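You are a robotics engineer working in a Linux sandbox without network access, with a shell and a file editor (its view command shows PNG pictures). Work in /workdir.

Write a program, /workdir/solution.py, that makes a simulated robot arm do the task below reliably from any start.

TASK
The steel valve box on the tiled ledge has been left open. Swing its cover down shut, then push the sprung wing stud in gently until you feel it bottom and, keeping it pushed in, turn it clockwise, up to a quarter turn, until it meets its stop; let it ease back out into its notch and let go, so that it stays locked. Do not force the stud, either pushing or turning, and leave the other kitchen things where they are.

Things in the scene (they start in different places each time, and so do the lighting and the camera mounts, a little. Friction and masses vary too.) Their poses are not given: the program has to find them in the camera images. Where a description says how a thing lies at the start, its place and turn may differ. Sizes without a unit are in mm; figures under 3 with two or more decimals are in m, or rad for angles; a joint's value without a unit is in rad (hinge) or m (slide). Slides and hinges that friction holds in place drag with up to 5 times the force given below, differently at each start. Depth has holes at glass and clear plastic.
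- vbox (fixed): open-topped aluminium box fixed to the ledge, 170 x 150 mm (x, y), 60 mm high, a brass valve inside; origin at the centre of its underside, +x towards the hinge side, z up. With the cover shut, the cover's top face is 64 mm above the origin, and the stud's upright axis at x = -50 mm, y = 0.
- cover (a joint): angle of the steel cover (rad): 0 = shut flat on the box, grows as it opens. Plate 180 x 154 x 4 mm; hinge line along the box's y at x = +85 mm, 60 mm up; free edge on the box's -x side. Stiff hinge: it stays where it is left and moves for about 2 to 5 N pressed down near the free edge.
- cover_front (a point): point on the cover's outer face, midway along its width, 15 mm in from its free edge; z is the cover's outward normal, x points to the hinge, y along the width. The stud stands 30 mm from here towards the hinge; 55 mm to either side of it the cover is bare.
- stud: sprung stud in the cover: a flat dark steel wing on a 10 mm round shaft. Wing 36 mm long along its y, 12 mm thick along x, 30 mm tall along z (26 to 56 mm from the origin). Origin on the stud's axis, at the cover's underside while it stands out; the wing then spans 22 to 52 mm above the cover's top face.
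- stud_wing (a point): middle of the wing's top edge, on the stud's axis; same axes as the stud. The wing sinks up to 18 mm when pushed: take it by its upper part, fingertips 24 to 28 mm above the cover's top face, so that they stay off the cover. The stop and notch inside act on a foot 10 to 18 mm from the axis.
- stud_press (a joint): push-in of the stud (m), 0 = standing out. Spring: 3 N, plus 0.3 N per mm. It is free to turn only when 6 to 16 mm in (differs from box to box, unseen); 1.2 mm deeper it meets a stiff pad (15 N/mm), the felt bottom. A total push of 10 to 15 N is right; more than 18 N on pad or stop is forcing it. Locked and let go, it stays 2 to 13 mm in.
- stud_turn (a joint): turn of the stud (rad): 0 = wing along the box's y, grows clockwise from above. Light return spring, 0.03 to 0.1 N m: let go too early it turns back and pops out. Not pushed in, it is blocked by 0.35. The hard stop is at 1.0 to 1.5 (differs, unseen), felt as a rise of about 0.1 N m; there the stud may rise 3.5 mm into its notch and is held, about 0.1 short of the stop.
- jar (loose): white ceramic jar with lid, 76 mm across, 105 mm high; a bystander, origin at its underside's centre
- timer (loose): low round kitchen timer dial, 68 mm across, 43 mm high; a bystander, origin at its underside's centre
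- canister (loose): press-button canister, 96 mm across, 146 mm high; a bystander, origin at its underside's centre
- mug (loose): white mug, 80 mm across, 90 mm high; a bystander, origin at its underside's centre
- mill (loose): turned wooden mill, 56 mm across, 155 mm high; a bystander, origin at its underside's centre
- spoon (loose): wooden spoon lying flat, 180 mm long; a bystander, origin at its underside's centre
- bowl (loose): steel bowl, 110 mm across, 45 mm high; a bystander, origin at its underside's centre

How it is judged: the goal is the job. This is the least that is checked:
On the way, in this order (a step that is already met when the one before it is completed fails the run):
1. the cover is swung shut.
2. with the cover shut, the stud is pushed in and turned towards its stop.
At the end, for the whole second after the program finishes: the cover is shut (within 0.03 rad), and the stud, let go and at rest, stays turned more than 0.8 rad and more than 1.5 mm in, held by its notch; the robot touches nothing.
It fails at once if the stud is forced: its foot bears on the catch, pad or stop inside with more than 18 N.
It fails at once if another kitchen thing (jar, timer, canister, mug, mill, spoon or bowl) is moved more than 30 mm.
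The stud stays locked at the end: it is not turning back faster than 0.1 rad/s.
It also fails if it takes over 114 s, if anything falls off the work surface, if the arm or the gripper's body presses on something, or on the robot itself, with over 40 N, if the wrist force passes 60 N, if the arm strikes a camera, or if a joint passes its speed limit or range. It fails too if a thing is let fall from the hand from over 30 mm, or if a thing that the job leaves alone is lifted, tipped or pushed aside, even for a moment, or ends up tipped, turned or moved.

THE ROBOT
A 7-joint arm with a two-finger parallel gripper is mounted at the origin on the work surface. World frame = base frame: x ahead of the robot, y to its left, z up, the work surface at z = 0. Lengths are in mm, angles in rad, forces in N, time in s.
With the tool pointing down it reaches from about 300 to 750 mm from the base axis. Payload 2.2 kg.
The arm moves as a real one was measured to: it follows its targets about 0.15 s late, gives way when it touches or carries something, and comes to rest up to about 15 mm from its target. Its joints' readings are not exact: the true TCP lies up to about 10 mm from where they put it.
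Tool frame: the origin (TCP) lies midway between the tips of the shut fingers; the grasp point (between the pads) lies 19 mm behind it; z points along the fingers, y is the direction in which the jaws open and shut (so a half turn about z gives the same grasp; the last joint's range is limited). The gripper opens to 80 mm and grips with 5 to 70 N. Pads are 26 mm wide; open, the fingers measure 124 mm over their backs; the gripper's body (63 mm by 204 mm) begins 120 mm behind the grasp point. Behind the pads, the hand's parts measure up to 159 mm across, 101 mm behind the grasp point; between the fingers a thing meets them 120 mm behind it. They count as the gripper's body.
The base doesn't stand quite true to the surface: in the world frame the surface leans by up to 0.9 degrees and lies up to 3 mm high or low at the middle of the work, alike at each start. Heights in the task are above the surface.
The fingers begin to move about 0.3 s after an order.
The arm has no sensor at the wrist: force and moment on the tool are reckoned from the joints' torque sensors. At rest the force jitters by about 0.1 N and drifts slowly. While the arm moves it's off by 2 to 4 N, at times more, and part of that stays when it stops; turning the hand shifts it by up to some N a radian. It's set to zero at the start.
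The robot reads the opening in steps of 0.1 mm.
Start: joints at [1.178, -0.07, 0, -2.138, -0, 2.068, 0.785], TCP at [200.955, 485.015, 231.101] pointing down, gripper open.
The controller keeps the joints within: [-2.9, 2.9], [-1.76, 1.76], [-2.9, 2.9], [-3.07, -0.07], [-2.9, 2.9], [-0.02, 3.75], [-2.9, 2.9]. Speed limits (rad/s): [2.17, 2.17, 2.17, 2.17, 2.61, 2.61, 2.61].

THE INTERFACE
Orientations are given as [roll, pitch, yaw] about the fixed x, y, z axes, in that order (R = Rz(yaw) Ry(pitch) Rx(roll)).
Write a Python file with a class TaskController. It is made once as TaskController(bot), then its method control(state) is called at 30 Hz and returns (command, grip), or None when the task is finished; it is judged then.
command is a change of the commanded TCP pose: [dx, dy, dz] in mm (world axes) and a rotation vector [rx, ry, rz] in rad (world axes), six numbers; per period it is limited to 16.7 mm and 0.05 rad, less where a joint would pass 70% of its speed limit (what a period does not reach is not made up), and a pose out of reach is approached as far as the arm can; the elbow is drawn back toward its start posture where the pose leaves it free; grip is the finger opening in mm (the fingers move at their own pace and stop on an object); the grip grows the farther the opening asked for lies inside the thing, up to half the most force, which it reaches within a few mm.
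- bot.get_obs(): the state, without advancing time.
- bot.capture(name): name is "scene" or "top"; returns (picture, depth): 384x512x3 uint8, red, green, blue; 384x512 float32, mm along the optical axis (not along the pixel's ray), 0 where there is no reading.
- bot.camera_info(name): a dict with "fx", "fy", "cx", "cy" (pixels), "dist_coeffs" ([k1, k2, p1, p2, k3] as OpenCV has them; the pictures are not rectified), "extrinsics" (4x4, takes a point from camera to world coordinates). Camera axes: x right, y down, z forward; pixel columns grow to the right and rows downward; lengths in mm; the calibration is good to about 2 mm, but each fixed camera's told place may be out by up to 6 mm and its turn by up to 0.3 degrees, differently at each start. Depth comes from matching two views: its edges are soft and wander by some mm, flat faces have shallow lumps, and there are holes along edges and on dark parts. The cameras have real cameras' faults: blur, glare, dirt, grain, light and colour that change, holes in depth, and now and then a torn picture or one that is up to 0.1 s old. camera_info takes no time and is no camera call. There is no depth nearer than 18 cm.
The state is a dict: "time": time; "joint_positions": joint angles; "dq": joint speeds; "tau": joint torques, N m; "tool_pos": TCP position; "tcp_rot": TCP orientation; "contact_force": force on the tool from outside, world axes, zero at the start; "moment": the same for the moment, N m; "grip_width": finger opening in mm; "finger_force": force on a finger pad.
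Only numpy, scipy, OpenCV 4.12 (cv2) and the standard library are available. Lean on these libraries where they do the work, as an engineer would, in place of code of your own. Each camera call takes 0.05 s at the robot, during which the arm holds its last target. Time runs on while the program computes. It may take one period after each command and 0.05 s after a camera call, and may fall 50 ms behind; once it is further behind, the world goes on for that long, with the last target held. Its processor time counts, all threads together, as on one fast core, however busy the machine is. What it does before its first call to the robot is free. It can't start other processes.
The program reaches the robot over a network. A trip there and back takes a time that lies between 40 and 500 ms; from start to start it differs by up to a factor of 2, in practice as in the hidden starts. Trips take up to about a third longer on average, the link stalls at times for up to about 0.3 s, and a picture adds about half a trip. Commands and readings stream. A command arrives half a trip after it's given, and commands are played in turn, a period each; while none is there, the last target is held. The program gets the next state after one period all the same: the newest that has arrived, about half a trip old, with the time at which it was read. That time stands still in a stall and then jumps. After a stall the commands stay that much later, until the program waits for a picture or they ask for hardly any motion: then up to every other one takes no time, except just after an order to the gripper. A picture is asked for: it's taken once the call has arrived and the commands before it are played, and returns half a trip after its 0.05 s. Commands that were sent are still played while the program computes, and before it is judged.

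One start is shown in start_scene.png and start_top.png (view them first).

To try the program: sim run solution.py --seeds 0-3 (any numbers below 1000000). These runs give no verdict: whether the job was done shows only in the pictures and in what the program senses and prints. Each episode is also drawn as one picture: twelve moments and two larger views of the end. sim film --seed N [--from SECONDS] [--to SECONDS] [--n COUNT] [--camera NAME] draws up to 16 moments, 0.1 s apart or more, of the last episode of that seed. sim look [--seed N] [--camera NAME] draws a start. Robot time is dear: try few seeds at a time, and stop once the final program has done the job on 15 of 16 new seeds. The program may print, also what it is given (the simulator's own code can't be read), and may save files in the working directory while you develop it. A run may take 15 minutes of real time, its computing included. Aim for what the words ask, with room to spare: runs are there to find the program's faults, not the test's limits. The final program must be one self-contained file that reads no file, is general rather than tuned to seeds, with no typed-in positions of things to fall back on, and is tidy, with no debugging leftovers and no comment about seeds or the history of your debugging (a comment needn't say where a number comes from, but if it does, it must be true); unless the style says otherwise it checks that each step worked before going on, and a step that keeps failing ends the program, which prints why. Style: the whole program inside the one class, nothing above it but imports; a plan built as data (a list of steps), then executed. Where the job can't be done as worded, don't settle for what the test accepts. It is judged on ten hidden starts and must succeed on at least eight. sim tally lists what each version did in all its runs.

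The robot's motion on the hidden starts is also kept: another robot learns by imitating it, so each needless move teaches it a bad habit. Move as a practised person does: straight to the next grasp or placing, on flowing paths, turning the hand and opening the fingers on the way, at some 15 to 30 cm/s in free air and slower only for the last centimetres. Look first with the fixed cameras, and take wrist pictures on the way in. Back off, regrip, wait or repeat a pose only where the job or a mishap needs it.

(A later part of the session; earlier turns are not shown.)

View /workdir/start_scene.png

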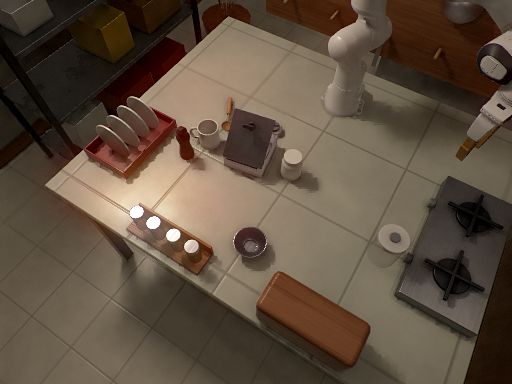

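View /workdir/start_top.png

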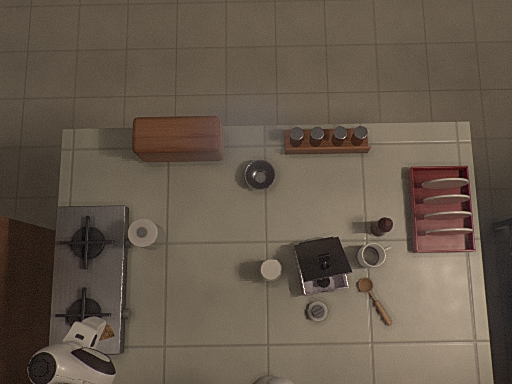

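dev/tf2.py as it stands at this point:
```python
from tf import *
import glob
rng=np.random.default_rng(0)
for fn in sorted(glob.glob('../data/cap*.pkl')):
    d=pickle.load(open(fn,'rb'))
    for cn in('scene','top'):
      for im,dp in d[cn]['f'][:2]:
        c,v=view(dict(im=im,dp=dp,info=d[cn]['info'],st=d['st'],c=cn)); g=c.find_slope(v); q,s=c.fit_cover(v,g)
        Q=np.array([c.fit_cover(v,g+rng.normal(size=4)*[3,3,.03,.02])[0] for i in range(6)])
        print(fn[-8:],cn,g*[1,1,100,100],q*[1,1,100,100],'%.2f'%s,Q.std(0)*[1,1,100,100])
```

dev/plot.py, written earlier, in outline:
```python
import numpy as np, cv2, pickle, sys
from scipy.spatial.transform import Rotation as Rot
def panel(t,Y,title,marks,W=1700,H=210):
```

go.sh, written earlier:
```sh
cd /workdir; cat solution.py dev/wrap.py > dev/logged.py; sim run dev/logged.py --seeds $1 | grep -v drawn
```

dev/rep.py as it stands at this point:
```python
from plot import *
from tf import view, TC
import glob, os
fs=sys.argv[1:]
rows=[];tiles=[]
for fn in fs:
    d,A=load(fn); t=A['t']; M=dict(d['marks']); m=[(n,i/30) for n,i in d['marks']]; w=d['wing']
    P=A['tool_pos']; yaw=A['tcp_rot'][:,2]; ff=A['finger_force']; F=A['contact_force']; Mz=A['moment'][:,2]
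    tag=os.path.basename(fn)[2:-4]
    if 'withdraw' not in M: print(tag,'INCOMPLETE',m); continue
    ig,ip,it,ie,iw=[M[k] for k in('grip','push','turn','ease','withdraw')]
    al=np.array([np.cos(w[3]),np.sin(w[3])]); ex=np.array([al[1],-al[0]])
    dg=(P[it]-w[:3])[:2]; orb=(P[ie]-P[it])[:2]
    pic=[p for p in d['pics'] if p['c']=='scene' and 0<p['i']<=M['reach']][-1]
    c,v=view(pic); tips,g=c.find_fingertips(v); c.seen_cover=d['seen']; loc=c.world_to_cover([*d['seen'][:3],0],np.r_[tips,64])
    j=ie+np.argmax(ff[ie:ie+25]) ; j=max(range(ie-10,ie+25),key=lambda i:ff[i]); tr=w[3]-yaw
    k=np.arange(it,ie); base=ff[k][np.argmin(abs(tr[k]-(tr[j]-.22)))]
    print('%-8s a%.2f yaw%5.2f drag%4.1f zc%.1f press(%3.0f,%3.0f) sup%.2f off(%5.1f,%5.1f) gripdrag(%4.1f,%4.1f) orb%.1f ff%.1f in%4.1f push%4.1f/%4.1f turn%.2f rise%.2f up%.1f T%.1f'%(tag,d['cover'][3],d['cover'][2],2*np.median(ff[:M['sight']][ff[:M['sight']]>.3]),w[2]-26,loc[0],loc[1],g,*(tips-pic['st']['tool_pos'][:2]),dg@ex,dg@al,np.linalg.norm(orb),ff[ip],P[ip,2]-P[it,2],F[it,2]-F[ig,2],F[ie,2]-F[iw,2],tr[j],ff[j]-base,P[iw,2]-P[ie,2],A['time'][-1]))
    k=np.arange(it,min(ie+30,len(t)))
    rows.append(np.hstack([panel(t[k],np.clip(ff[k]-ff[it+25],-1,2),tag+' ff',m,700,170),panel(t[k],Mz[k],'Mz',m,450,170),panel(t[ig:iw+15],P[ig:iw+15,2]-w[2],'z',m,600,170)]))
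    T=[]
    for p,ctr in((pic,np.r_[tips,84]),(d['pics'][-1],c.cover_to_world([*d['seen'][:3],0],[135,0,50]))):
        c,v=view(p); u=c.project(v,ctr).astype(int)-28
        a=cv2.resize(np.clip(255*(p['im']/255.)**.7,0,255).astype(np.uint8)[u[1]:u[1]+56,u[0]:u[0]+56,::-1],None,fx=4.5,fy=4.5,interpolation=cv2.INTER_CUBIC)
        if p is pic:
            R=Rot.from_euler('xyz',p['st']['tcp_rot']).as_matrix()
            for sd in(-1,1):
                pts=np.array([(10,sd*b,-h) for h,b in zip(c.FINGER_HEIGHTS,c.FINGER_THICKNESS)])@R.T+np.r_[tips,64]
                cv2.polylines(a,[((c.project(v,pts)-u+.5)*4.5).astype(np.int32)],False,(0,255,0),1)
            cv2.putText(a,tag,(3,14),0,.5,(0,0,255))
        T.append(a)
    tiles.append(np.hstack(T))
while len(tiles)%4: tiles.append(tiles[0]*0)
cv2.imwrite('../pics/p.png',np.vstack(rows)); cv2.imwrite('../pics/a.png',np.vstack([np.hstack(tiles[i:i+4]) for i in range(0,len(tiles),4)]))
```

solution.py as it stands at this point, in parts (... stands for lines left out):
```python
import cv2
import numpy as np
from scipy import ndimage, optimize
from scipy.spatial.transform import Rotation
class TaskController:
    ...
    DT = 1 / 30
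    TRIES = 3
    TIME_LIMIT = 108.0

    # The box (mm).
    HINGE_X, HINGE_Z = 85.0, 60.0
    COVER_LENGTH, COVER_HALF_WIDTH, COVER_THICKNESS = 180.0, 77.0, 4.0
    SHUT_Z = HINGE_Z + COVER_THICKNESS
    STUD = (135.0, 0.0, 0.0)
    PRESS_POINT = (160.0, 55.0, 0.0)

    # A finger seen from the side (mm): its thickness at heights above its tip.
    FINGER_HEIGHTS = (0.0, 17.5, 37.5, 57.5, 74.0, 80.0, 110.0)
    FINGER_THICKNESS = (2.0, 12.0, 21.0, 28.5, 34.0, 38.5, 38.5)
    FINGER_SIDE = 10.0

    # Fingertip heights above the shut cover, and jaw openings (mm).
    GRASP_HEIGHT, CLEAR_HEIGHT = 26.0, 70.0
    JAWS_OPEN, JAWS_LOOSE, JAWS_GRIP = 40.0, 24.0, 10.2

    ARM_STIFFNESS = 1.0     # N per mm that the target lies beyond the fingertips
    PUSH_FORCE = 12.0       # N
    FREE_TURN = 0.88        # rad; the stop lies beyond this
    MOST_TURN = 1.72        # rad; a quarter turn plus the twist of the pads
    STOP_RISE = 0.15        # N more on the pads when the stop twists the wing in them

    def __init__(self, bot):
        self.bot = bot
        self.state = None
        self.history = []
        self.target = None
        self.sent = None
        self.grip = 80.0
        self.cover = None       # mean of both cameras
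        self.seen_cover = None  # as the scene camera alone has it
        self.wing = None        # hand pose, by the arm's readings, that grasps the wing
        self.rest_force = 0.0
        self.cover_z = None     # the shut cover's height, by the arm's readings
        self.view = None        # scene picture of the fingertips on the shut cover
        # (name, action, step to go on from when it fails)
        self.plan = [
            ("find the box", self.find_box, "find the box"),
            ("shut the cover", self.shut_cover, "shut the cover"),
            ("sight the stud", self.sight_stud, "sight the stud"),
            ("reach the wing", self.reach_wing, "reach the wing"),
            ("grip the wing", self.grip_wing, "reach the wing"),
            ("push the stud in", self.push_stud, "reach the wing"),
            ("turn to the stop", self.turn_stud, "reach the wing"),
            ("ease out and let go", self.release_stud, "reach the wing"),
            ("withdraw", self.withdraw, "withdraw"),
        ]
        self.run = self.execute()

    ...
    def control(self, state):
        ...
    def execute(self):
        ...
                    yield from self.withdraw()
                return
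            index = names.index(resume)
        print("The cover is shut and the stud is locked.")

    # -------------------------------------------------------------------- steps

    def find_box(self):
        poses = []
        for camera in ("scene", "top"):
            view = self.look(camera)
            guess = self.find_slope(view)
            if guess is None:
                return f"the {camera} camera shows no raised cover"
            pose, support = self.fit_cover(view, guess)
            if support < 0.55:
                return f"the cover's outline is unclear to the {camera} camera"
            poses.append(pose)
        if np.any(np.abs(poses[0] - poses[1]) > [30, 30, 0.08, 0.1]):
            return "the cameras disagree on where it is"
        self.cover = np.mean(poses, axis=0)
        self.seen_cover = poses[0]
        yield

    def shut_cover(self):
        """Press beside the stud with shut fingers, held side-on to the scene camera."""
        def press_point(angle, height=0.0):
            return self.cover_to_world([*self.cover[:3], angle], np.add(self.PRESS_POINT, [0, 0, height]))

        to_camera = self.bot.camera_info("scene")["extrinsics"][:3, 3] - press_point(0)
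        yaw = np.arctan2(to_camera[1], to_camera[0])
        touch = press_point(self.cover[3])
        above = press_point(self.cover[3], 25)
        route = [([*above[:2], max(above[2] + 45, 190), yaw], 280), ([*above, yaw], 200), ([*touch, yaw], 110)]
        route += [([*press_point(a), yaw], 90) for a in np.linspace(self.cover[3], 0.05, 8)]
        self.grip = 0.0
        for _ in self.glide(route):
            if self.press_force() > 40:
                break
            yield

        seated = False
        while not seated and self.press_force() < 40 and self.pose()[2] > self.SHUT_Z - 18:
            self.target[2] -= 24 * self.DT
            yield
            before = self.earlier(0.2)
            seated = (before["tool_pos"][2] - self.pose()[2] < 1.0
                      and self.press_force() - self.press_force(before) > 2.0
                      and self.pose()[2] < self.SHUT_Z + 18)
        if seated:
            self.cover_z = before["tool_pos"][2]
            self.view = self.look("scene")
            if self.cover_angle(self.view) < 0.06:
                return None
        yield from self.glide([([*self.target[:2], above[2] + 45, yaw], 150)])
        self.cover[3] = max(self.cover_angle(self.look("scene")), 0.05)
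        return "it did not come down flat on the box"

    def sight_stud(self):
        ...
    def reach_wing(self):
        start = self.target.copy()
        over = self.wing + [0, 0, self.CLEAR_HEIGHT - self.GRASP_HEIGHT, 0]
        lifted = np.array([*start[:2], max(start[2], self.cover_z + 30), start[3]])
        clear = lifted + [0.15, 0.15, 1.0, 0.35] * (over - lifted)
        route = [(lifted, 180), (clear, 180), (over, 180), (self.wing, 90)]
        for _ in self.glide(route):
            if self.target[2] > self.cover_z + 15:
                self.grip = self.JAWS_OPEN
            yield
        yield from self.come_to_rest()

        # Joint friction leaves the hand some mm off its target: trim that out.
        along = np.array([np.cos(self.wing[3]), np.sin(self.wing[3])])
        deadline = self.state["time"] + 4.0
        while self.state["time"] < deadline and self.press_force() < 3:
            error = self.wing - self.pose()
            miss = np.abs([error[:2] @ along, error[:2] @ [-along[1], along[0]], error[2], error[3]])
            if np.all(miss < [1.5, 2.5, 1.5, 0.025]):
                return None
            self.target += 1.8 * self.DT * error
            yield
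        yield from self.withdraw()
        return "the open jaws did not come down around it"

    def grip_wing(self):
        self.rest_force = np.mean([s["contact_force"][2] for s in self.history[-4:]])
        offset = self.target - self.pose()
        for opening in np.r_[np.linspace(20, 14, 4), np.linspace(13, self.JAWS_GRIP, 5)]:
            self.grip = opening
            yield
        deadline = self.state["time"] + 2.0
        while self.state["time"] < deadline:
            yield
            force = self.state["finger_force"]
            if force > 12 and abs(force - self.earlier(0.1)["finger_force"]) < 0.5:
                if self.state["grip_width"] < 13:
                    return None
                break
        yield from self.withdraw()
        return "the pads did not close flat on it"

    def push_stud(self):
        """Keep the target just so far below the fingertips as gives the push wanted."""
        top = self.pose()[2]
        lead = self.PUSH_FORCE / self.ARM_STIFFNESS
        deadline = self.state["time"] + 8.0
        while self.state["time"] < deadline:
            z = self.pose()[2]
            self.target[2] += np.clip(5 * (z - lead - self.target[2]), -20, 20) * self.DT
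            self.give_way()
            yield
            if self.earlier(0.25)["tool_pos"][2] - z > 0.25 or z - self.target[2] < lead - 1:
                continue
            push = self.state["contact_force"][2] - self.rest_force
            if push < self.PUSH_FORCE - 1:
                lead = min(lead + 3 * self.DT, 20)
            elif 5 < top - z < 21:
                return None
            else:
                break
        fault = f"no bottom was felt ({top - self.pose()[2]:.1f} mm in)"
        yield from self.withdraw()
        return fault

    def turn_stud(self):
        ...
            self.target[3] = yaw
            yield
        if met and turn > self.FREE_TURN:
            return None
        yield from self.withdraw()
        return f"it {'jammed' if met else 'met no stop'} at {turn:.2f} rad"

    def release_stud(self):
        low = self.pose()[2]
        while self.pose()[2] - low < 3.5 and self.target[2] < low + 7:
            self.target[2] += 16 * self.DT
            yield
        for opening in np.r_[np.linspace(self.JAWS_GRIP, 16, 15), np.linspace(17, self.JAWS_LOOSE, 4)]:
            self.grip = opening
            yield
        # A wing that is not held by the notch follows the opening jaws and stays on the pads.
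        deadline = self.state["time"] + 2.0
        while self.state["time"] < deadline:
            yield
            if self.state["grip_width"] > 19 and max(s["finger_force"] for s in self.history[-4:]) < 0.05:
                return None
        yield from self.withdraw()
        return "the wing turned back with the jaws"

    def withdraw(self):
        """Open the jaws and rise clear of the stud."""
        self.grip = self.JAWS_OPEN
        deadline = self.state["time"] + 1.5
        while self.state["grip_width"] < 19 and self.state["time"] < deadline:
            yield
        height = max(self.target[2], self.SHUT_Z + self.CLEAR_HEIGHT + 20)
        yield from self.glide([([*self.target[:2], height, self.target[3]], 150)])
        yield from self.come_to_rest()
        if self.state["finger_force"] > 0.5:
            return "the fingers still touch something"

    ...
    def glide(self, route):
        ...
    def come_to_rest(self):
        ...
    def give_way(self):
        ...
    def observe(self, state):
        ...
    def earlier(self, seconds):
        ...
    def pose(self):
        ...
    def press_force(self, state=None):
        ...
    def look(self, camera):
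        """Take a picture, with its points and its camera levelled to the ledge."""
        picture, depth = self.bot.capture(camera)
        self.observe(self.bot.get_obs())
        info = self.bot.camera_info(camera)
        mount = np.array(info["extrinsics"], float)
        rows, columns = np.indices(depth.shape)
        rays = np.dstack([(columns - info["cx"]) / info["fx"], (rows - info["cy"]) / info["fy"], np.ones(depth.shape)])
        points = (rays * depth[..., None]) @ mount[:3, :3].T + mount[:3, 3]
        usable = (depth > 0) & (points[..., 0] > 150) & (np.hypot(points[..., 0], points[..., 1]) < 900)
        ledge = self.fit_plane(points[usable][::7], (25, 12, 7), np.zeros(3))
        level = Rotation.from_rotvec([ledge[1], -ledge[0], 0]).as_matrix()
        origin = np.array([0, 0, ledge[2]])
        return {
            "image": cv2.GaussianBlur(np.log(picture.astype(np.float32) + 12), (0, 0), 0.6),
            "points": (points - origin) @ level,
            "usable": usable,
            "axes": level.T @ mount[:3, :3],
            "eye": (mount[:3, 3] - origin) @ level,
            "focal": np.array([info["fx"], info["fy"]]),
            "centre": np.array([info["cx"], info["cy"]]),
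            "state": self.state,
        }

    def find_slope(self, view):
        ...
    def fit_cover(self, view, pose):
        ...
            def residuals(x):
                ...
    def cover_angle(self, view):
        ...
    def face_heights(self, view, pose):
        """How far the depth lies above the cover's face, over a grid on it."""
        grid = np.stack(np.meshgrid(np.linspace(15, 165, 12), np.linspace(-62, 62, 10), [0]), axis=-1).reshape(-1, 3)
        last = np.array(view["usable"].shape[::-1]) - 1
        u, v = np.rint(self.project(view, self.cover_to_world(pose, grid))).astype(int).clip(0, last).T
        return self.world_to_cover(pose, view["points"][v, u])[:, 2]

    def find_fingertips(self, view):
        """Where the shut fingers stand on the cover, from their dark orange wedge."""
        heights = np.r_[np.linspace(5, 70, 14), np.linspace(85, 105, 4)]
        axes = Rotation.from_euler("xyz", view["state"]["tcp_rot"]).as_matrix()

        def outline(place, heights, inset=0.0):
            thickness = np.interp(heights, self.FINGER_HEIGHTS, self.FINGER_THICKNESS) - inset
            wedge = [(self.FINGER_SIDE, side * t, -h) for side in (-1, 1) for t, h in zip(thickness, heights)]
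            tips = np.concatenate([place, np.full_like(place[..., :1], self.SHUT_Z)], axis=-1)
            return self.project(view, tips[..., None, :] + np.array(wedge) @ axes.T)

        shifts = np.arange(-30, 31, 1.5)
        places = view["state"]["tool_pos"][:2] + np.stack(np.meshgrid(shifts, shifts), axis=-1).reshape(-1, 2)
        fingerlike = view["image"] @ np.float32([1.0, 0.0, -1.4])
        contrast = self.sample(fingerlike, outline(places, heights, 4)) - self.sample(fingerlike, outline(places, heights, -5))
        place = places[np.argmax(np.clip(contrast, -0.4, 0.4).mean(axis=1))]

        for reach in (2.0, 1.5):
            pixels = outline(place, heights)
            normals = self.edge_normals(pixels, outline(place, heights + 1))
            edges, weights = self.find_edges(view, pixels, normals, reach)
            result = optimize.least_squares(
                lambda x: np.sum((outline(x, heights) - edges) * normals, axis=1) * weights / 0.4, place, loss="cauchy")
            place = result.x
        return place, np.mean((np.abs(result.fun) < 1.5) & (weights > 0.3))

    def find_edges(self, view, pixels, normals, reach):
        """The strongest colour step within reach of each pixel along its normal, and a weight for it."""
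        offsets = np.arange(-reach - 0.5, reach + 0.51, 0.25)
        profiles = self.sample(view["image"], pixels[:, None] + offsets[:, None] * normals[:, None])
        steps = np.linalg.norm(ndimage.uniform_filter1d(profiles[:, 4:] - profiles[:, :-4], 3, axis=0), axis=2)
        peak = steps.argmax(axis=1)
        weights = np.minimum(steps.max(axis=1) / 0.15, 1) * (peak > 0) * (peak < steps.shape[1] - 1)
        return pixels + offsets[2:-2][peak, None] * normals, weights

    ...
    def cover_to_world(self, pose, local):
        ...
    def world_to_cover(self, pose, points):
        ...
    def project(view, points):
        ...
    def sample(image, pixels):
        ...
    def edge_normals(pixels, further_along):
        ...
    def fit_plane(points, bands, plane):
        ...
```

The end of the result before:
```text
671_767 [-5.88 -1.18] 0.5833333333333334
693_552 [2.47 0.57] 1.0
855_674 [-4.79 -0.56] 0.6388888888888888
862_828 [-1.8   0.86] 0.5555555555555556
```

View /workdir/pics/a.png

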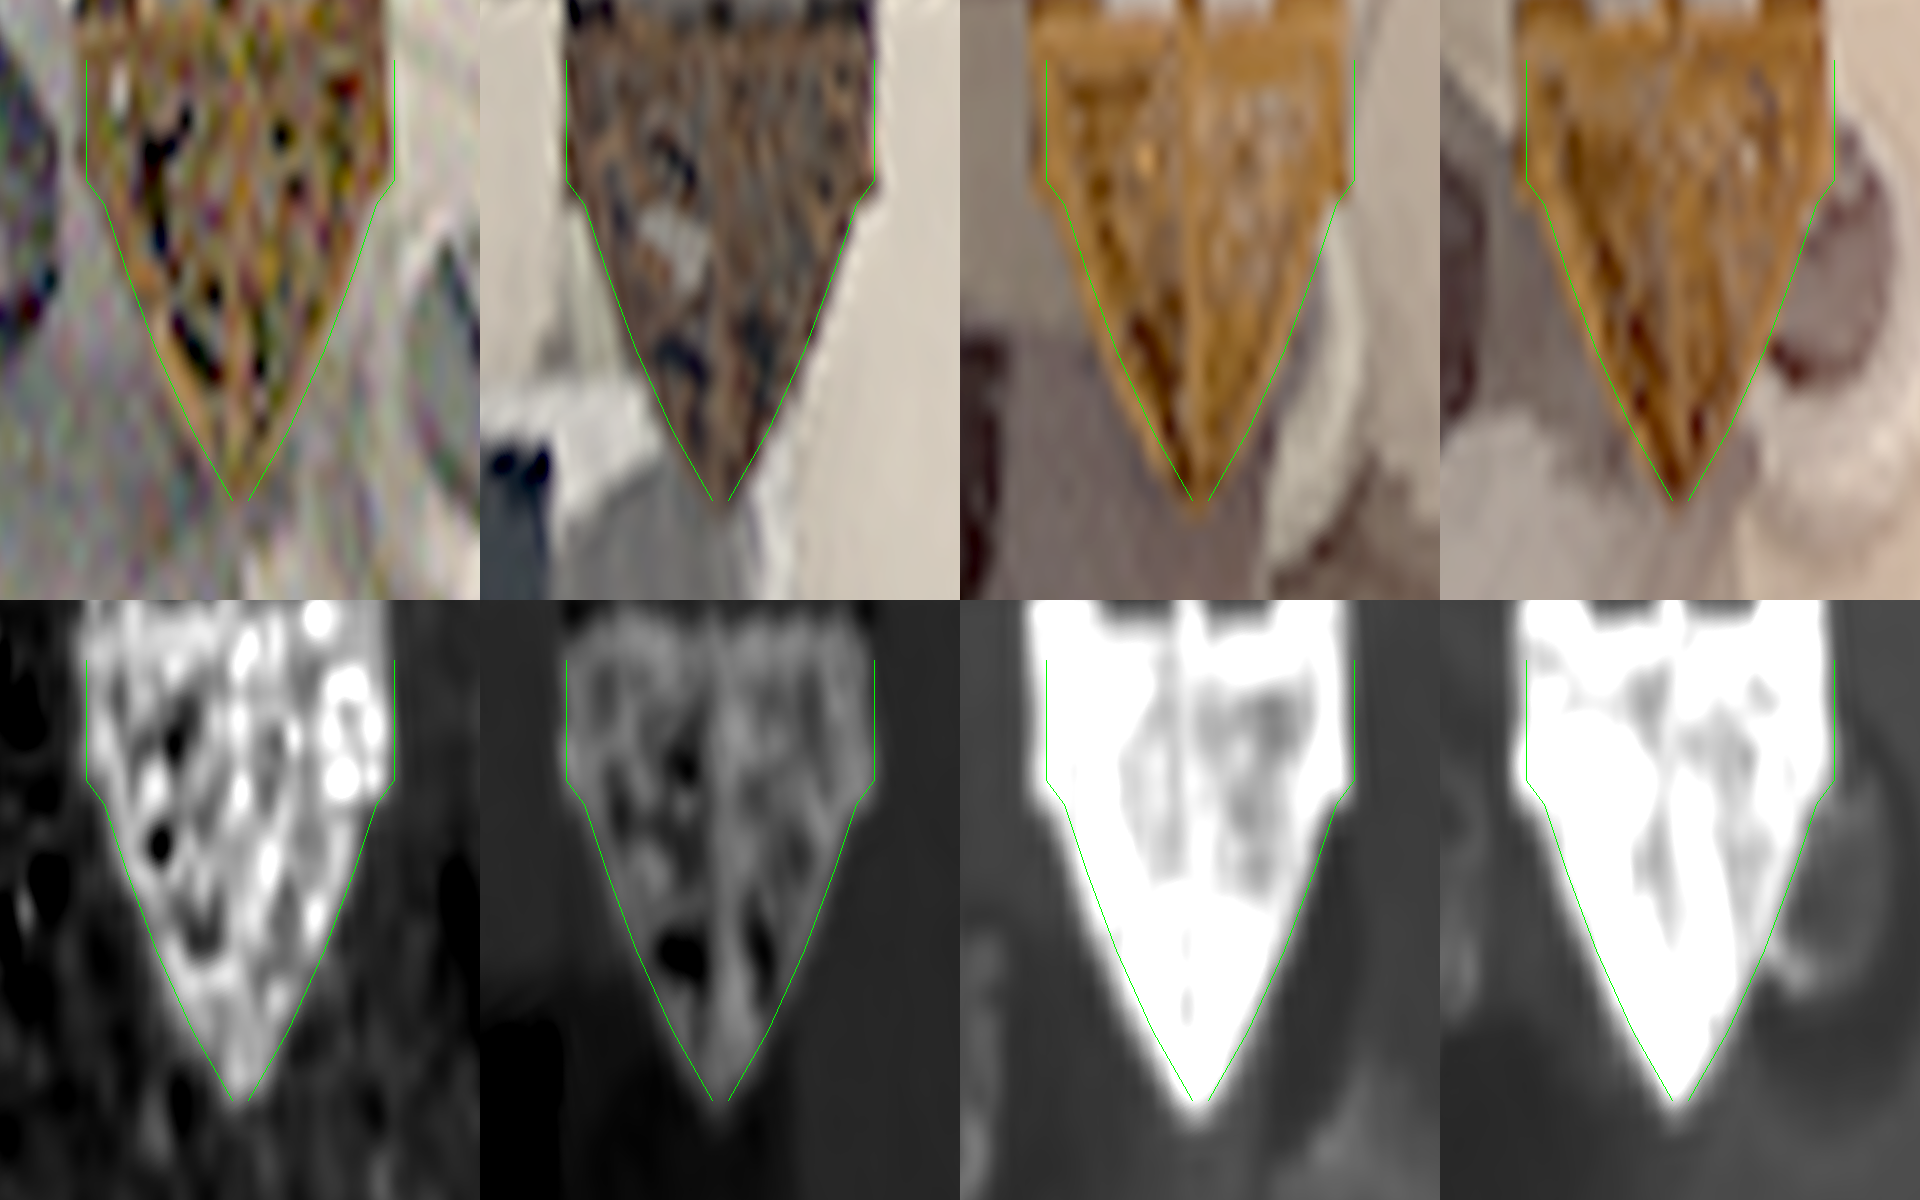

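```bash
cd /workdir; python3 - <<'E'
s=open('solution.py').read()
a=s.index('    def find_fingertips'); b=s.index('    def find_edges')
s=s[:a]+'''    def find_fingertips(self, view):
        """Where the shut fingers stand on the cover, from their orange wedge. Also: the share of it seen."""
        axes = Rotation.from_euler("xyz", view["state"]["tcp_rot"]).as_matrix()
        heights = np.linspace(3, 78, 26)
        thickness = np.interp(heights, self.FINGER_HEIGHTS, self.FINGER_THICKNESS)
        tips = np.array([*view["state"]["tool_pos"][:2], self.SHUT_Z])

        # Red in excess of what grey things have in this light: nought on any grey, light or dark.
        u, v = self.project(view, tips).astype(int)
        red, _, blue = cv2.split(view["picture"])
        around = np.s_[max(v - 40, 0):v + 40, max(u - 40, 0):u + 40]
        orange = red - blue * np.median(red[around] / (blue[around] + 1))

        def shade(places, inset):
            wedge = [(self.FINGER_SIDE, side * max(t - inset, 0), -h) for side in (-1, 1) for t, h in zip(thickness, heights)]
            return self.sample(orange, self.project(view, places[:, None] + np.array(wedge) @ axes.T))

        for span, pitch, band in ((32, 2.0, 4.5), (4, 0.25, 3.0)):
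            shifts = np.arange(-span, span + pitch, pitch)
            places = tips + np.stack(np.meshgrid(shifts, shifts, [0]), axis=-1).reshape(-1, 3)
            inside = shade(places, band)
            contrast = inside - shade(places, -band)
            best = contrast.mean(axis=1).argmax()
            tips = places[best]
        return tips[:2], np.mean(contrast[best] > max(0.3 * np.median(inside[best]), 3.0))

'''+s[b:]
s=s.replace('''            "image": cv2.GaussianBlur(np.log(picture.astype(np.float32) + 12), (0, 0), 0.6),
''','''            "picture": cv2.GaussianBlur(picture.astype(np.float32), (0, 0), 0.6),
''')
s=s.replace('''profiles = self.sample(view["image"], pixels[:, None] + offsets[:, None] * normals[:, None])''','''profiles = self.sample(np.log(view["picture"] + 12), pixels[:, None] + offsets[:, None] * normals[:, None])''')
open('solution.py','w').write(s)
E
cd dev; sed -i "s/v\['image'\]/np.log(v['picture']+12)/" ft.py; python3 ft.py; python3 tf2.py
```

```text
671_767 [1.1  0.52] 0.9807692307692307
693_552 [2.52 0.99] 0.9807692307692307
855_674 [3.26 2.17] 1.0
862_828 [1.89 1.03] 1.0
cap0.pkl scene [571.7  -47.4  -21.7   44.08] [573.58 -47.85 -26.16  43.77] 0.92 [0.09 0.1  0.08 0.21]
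cap0.pkl scene [569.03 -48.42 -27.03  44.84] [573.76 -47.39 -26.33  44.82] 0.93 [0.09 0.11 0.13 0.24]
cap0.pkl top [588.41 -58.09 -25.07  42.02] [583.73 -55.13 -26.87  42.02] 0.89 [0.26 0.08 0.03 0.28]
cap0.pkl top [583.17 -56.71 -20.44  43.81] [583.45 -55.25 -26.44  42.17] 0.88 [0.16 0.03 0.13 0.2 ]
cap1.pkl scene [596.02 165.78   6.82  47.34] [594.94 164.17   8.84  47.39] 0.95 [0.04 0.02 0.11 0.26]
cap1.pkl scene [592.95 165.36   7.87  48.25] [595.03 164.18   8.73  47.35] 0.96 [0.1  0.04 0.06 0.37]
cap1.pkl top [591.68 175.7   18.03  45.68] [591.26 173.14   6.39  43.89] 0.91 [0.35 0.06 0.08 0.37]
cap1.pkl top [592.29 176.42  20.54  45.87] [591.2  173.13   6.58  43.88] 0.91 [0.27 0.06 0.03 0.31]
cap2.pkl scene [578.43 -80.41 -39.22  71.17] [583.09 -81.88 -38.84  71.38] 0.93 [0.09 0.07 0.11 0.15]
cap2.pkl scene [576.98 -79.94 -38.29  72.18] [582.89 -81.71 -39.17  71.47] 0.92 [0.24 0.23 0.11 0.54]
cap2.pkl top [590.65 -83.41 -42.09  68.75] [594.69 -83.95 -39.76  70.11] 0.95 [0.07 0.15 0.21 0.15]
cap2.pkl top [587.07 -83.1  -42.03  71.52] [593.78 -83.36 -39.55  70.99] 0.92 [0.48 0.14 0.12 1.41]
cap3.pkl scene [543.26 -88.24  14.75  42.43] [546.78 -87.67  15.41  41.81] 0.89 [0.21 0.19 0.27 0.85]
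cap3.pkl scene [542.08 -87.45  12.85  43.82] [547.18 -87.44  14.98  43.07] 0.87 [0.1  0.11 0.19 0.28]
cap3.pkl top [561.25 -90.26   6.7   38.36] [550.66 -90.51  14.96  39.5 ] 0.93 [0.3  0.06 0.12 0.82]
cap3.pkl top [560.58 -86.68  21.57  37.71] [551.12 -90.45  15.11  38.86] 0.91 [0.14 0.05 0.06 0.17]
```

```bash
cd /workdir/dev; cat > rs.py <<'E'
from plot import *
import glob
np.set_printoptions(precision=2,suppress=True,linewidth=170)
for fn in sorted(glob.glob('../data/r_*')):
    d,A=load(fn); M=dict(d['marks']); w=d['wing']; P=A['tool_pos']
    i=M['reach']+20+np.argmax(P[M['reach']+20:M['grip'],2]); j=i+np.argmax(P[i:,2]<w[2]+1)+3
    r=w[:2]/np.linalg.norm(w[:2]); e=P[j]-w[:3]
    print(fn, 'radial %.1f tang %.1f z %.1f yaw %.3f'%(e[:2]@r,e[:2]@[-r[1],r[0]],e[2],A['tcp_rot'][j,2]-w[3]),'trim %.1fs'%((M['grip']-j)/30), 'tilt',(A['R'][M['grip']].as_matrix()[:2,2])*100)
E
python3 rs.py
```

```text
../data/r_671_767.pkl radial -6.1 tang 0.8 z -1.4 yaw -0.017 trim 0.8s tilt [-1.02  0.49]
../data/r_693_552.pkl radial -6.0 tang 2.6 z -1.4 yaw -0.020 trim 0.8s tilt [-1.25  0.25]
../data/r_855_674.pkl radial -6.5 tang -2.2 z -1.2 yaw -0.010 trim 0.8s tilt [-1.49 -0.9 ]
../data/r_862_828.pkl radial -5.8 tang 0.3 z -1.3 yaw -0.016 trim 0.7s tilt [-1.2   0.13]
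```

```bash
cd /workdir; python3 - <<'E'
s=open('solution.py').read()
def rep(a,b):
    global s
    assert s.count(a)==1,a
    s=s.replace(a,b)
def sect(a,b,new):
    global s
    i=s.index(a); j=s.index(b); s=s[:i]+new+s[j:]
rep('PRESS_POINT = (160.0','PRESS_POINT = (157.0')
rep('''    # A finger seen from the side (mm): its thickness at heights above its tip.
''','''    # A finger (mm): its thickness at heights above its tip, and half its width.
''')
rep('''74.0, 80.0, 110.0)''','74.0, 80.0)'); rep('34.0, 38.5, 38.5)','34.0, 38.5)')
rep('FINGER_SIDE = 10.0','FINGER_SIDE = 13.0')
rep('JAWS_OPEN, JAWS_LOOSE, JAWS_GRIP = 40.0, 24.0, 10.2','JAWS_OPEN, JAWS_GRIP = 40.0, 10.2')
rep('''    PUSH_FORCE = 12.0       # N
''','''    ARM_SHORTFALL = 6.0     # mm that a descending hand stays nearer the base than its target
    MOST_PRESS = 42.0       # N on the cover
    PUSH_FORCE = 12.5       # N on the stud
''')
rep('STOP_RISE = 0.15 ','STOP_RISE = 0.18 ')
rep('''        self.rest_force = 0.0
''','''        self.stud_out_z = None  # the hand's height on gripping the wing
        self.rest_force = 0.0   # upward force reading with nothing touched
''')
rep('''            ("ease out and let go", self.release_stud, "reach the wing"),
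''','''            ("ease into the notch", self.ease_out, "push the stud in"),
            ("let go", self.let_go, "reach the wing"),
''')
sect('    def find_box','    def shut_cover','''    def find_box(self):
        view = self.look("scene")
        guess = self.find_slope(view)
        pose, support = (None, 0.0) if guess is None else self.fit_cover(view, guess)
        if support < 0.6:
            yield
            return "the scene camera shows no raised cover"
        self.seen_cover, self.cover = pose, pose.copy()

        # The top camera's mounting error is its own, so the mean of the two is truer.
        view = self.look("top")
        guess = self.find_slope(view)
        second, support = self.fit_cover(view, pose if guess is None else guess)
        if support >= 0.6 and np.all(np.abs(second - pose) < [30, 30, 0.06, 0.1]):
            self.cover = (pose + second) / 2

''')
rep('if self.press_force() > 40:','if self.press_force() > self.MOST_PRESS:')
rep('self.press_force() < 40 and','self.press_force() < self.MOST_PRESS and')
rep('''        route = [(lifted, 180), (clear, 180), (over, 180), (self.wing, 90)]
''','''        allowance = [*(self.ARM_SHORTFALL * self.wing[:2] / np.linalg.norm(self.wing[:2])), 1.0, 0.015]
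        route = [(lifted, 180), (clear, 180), (over, 180), (self.wing + allowance, 90)]
''')
rep('# Joint friction leaves the hand some mm off its target: trim that out.','# Trim out what joint friction has left.')
rep('''        offset = self.target - self.pose()
''','')
rep('''                if self.state["grip_width"] < 13:
''','''                if self.state["grip_width"] < 13:
                    self.stud_out_z = self.pose()[2]
''')
rep('''        top = self.pose()[2]
''','')
rep('elif 5 < top - z < 21:','elif 5 < self.stud_out_z - z < 21:')
rep('({top - self.pose()[2]:.1f} mm in)','({self.stud_out_z - self.pose()[2]:.1f} mm in)')
sect('    def release_stud','    def withdraw','''    def ease_out(self):
        """Take the push away. Only over its notch does the stud rise by more than 1.2 mm."""
        low = self.pose()[2]
        deadline = self.state["time"] + 3.0
        while self.pose()[2] - low < 3.2:
            if self.state["time"] > deadline:
                return f"it rose only {self.pose()[2] - low:.1f} mm"
            self.target[2] = min(self.target[2] + 16 * self.DT, low + 7)
            yield

    def let_go(self):
        """Open slowly at first, so that the foot settles softly against the notch's side."""
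        start = len(self.history)
        for opening in np.r_[np.linspace(self.JAWS_GRIP, 16, 12), np.linspace(17.5, self.JAWS_OPEN, 14)]:
            self.grip = opening
            yield
        deadline = self.state["time"] + 2.0
        while self.state["grip_width"] < 26 and self.state["time"] < deadline:
            yield
        # A wing that the notch does not hold turns back with the jaws and stays on the pads.
        touches = [s["finger_force"] > 0.05 for s in self.history[start:] if 19 < s["grip_width"] < 30]
        if touches and np.mean(touches) > 0.7:
            yield from self.withdraw()
            return "the wing turned back with the jaws"

''')
open('solution.py','w').write(s)
E
cd dev; sed -i "s/c.FINGER_HEIGHTS,c.FINGER_THICKNESS)\])@R.T/c.FINGER_HEIGHTS,c.FINGER_THICKNESS)])@R.T/; s/(10,sd\*b,-h)/(13,sd*b,-h)/" rep.py; mkdir -p ../data/old; mv ../data/r_* ../data/old/; sh go.sh 4-9; python3 rep.py ../data/r_*; python3 rs.py;  cp ../pics/a.png ../pics/b.png; python3 ft.py
```

View /workdir/pics/p.png

View /workdir/pics/b.png

```text
seed 4: ran (25.92 s, 0.12 s of it while the program computed)
  peaks (forces smoothed over 0.04 s; joint_speed as a share of its limit): {'wrist_N': 26.18, 'joint_speed': 0.58}
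  printed:
    The cover is shut and the stud is locked.
    LOG 830_925 cover [ 5.5630e+02  1.0185e+02 -8.0000e-02  5.6000e-01] [('find', 0.0), ('shut', 0.0), ('sight', 4.7), ('reach', 4.7), ('grip', 7.2), ('push', 8.4), ('turn', 11.4), ('ease', 18.4), ('let', 20.0), ('withdraw', 21.3)]
seed 5: ran (26.56 s, 0.12 s of it while the program computed)
  peaks (forces smoothed over 0.04 s; joint_speed as a share of its limit): {'wrist_N': 20.05, 'joint_speed': 0.58}
  printed:
    The cover is shut and the stud is locked.
    LOG 732_645 cover [ 5.5689e+02  1.2051e+02 -1.3000e-01  7.9000e-01] [('find', 0.0), ('shut', 0.0), ('sight', 4.9), ('reach', 4.9), ('grip', 7.4), ('push', 8.5), ('turn', 11.9), ('ease', 19.6), ('let', 21.2), ('withdraw', 22.3)]
seed 6: ran (28.32 s, 0.12 s of it while the program computed)
  peaks (forces smoothed over 0.04 s; joint_speed as a share of its limit): {'wrist_N': 24.05, 'joint_speed': 0.57}
  printed:
    The cover is shut and the stud is locked.
    LOG 687_709 cover [ 5.8176e+02  8.7630e+01 -4.0000e-02  4.5000e-01] [('find', 0.0), ('shut', 0.0), ('sight', 4.5), ('reach', 4.5), ('grip', 7.8), ('push', 9.1), ('turn', 12.1), ('ease', 20.6), ('let', 22.3), ('withdraw', 23.6)]
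seed 7: ran (27.07 s, 0.12 s of it while the program computed)
  peaks (forces smoothed over 0.04 s; joint_speed as a share of its limit): {'wrist_N': 24.37, 'joint_speed': 0.59}
  printed:
    The cover is shut and the stud is locked.
    LOG 608_594 cover [503.8   14.22  -0.61   0.67] [('find', 0.0), ('shut', 0.0), ('sight', 5.0), ('reach', 5.0), ('grip', 7.1), ('push', 8.3), ('turn', 11.4), ('ease', 19.6), ('let', 21.5), ('withdraw', 22.7)]
seed 8: ran (27.12 s, 0.05 s of it while the program computed)
  peaks (forces smoothed over 0.04 s; joint_speed as a share of its limit): {'wrist_N': 24.84, 'joint_speed': 0.55}
  printed:
    The cover is shut and the stud is locked.
    LOG 998_758 cover [529.04 145.65   0.57   0.69] [('find', 0.0), ('shut', 0.0), ('sight', 4.7), ('reach', 4.7), ('grip', 7.7), ('push', 8.9), ('turn', 11.7), ('ease', 20.2), ('let', 21.8), ('withdraw', 22.9)]
seed 9: ran (25.56 s, 0.05 s of it while the program computed)
  peaks (forces smoothed over 0.04 s; joint_speed as a share of its limit): {'wrist_N': 23.91, 'joint_speed': 0.59}
  printed:
    The cover is shut and the stud is locked.
    LOG 743_837 cover [ 5.3807e+02 -1.5790e+02 -3.4000e-01  8.1000e-01] [('find', 0.0), ('shut', 0.0), ('sight', 5.8), ('reach', 5.8), ('grip', 8.0), ('push', 9.2), ('turn', 12.3), ('ease', 18.6), ('let', 20.1), ('withdraw', 21.3)]
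6 run
608_594  a0.67 yaw-0.61 drag 3.9 zc67.5 press(163, 46) sup1.00 off(-15.0,  3.8) gripdrag( 0.5, 1.6) orb2.3 ff20.1 in13.3 push10.9/14.6 turn1.33 rise0.92 up5.4 T25.2
687_709  a0.45 yaw-0.04 drag 3.8 zc67.5 press(165, 49) sup1.00 off( -3.2,  0.8) gripdrag(-2.5, 0.5) orb5.2 ff19.3 in12.8 push11.5/11.3 turn1.36 rise0.81 up5.7 T26.4
732_645  a0.79 yaw-0.13 drag 3.9 zc66.9 press(163, 52) sup0.94 off( -9.0, -2.8) gripdrag(-0.4, 2.5) orb5.0 ff19.7 in18.2 push11.3/11.9 turn1.43 rise0.74 up6.0 T24.8
743_837  a0.81 yaw-0.34 drag 4.1 zc67.4 press(161, 58) sup1.00 off(-10.2,  8.0) gripdrag(-2.1, 0.2) orb2.8 ff20.2 in16.4 push11.2/11.8 turn1.25 rise0.63 up5.8 T23.7
830_925  a0.56 yaw-0.08 drag 3.8 zc67.3 press(166, 51) sup1.00 off(-10.0,  2.0) gripdrag(-2.4, 2.1) orb6.2 ff19.4 in15.3 push11.6/10.4 turn1.33 rise0.72 up5.8 T24.1
998_758  a0.69 yaw 0.57 drag 3.9 zc67.7 press(160, 57) sup1.00 off( -3.2, -2.8) gripdrag(-3.0,-1.0) orb0.9 ff19.5 in13.0 push11.6/15.4 turn1.37 rise0.64 up5.8 T25.4
../data/r_608_594.pkl radial 1.1 tang 1.0 z -0.4 yaw -0.000 trim 0.0s tilt [-1.9  -0.49]
../data/r_687_709.pkl radial -1.7 tang 1.8 z -0.3 yaw -0.004 trim 0.7s tilt [-1.39  0.24]
../data/r_732_645.pkl radial -0.6 tang 1.7 z -0.3 yaw -0.003 trim -0.0s tilt [-1.55 -0.19]
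../data/r_743_837.pkl radial -1.2 tang -0.7 z -0.2 yaw 0.002 trim -0.0s tilt [-1.83 -0.34]
../data/r_830_925.pkl radial -0.6 tang 1.2 z 0.2 yaw -0.002 trim -0.1s tilt [-1.53 -0.4 ]
../data/r_998_758.pkl radial -1.9 tang -1.8 z -0.2 yaw 0.005 trim 0.0s tilt [-1.3  -1.88]
608_594 [0.06 0.55] 1.0
687_709 [-3.42  2.93] 1.0
732_645 [-0.85  1.15] 0.9423076923076923
743_837 [-3.03 -0.19] 1.0
830_925 [-3.27  2.13] 1.0
998_758 [-2.56  1.53] 1.0
```

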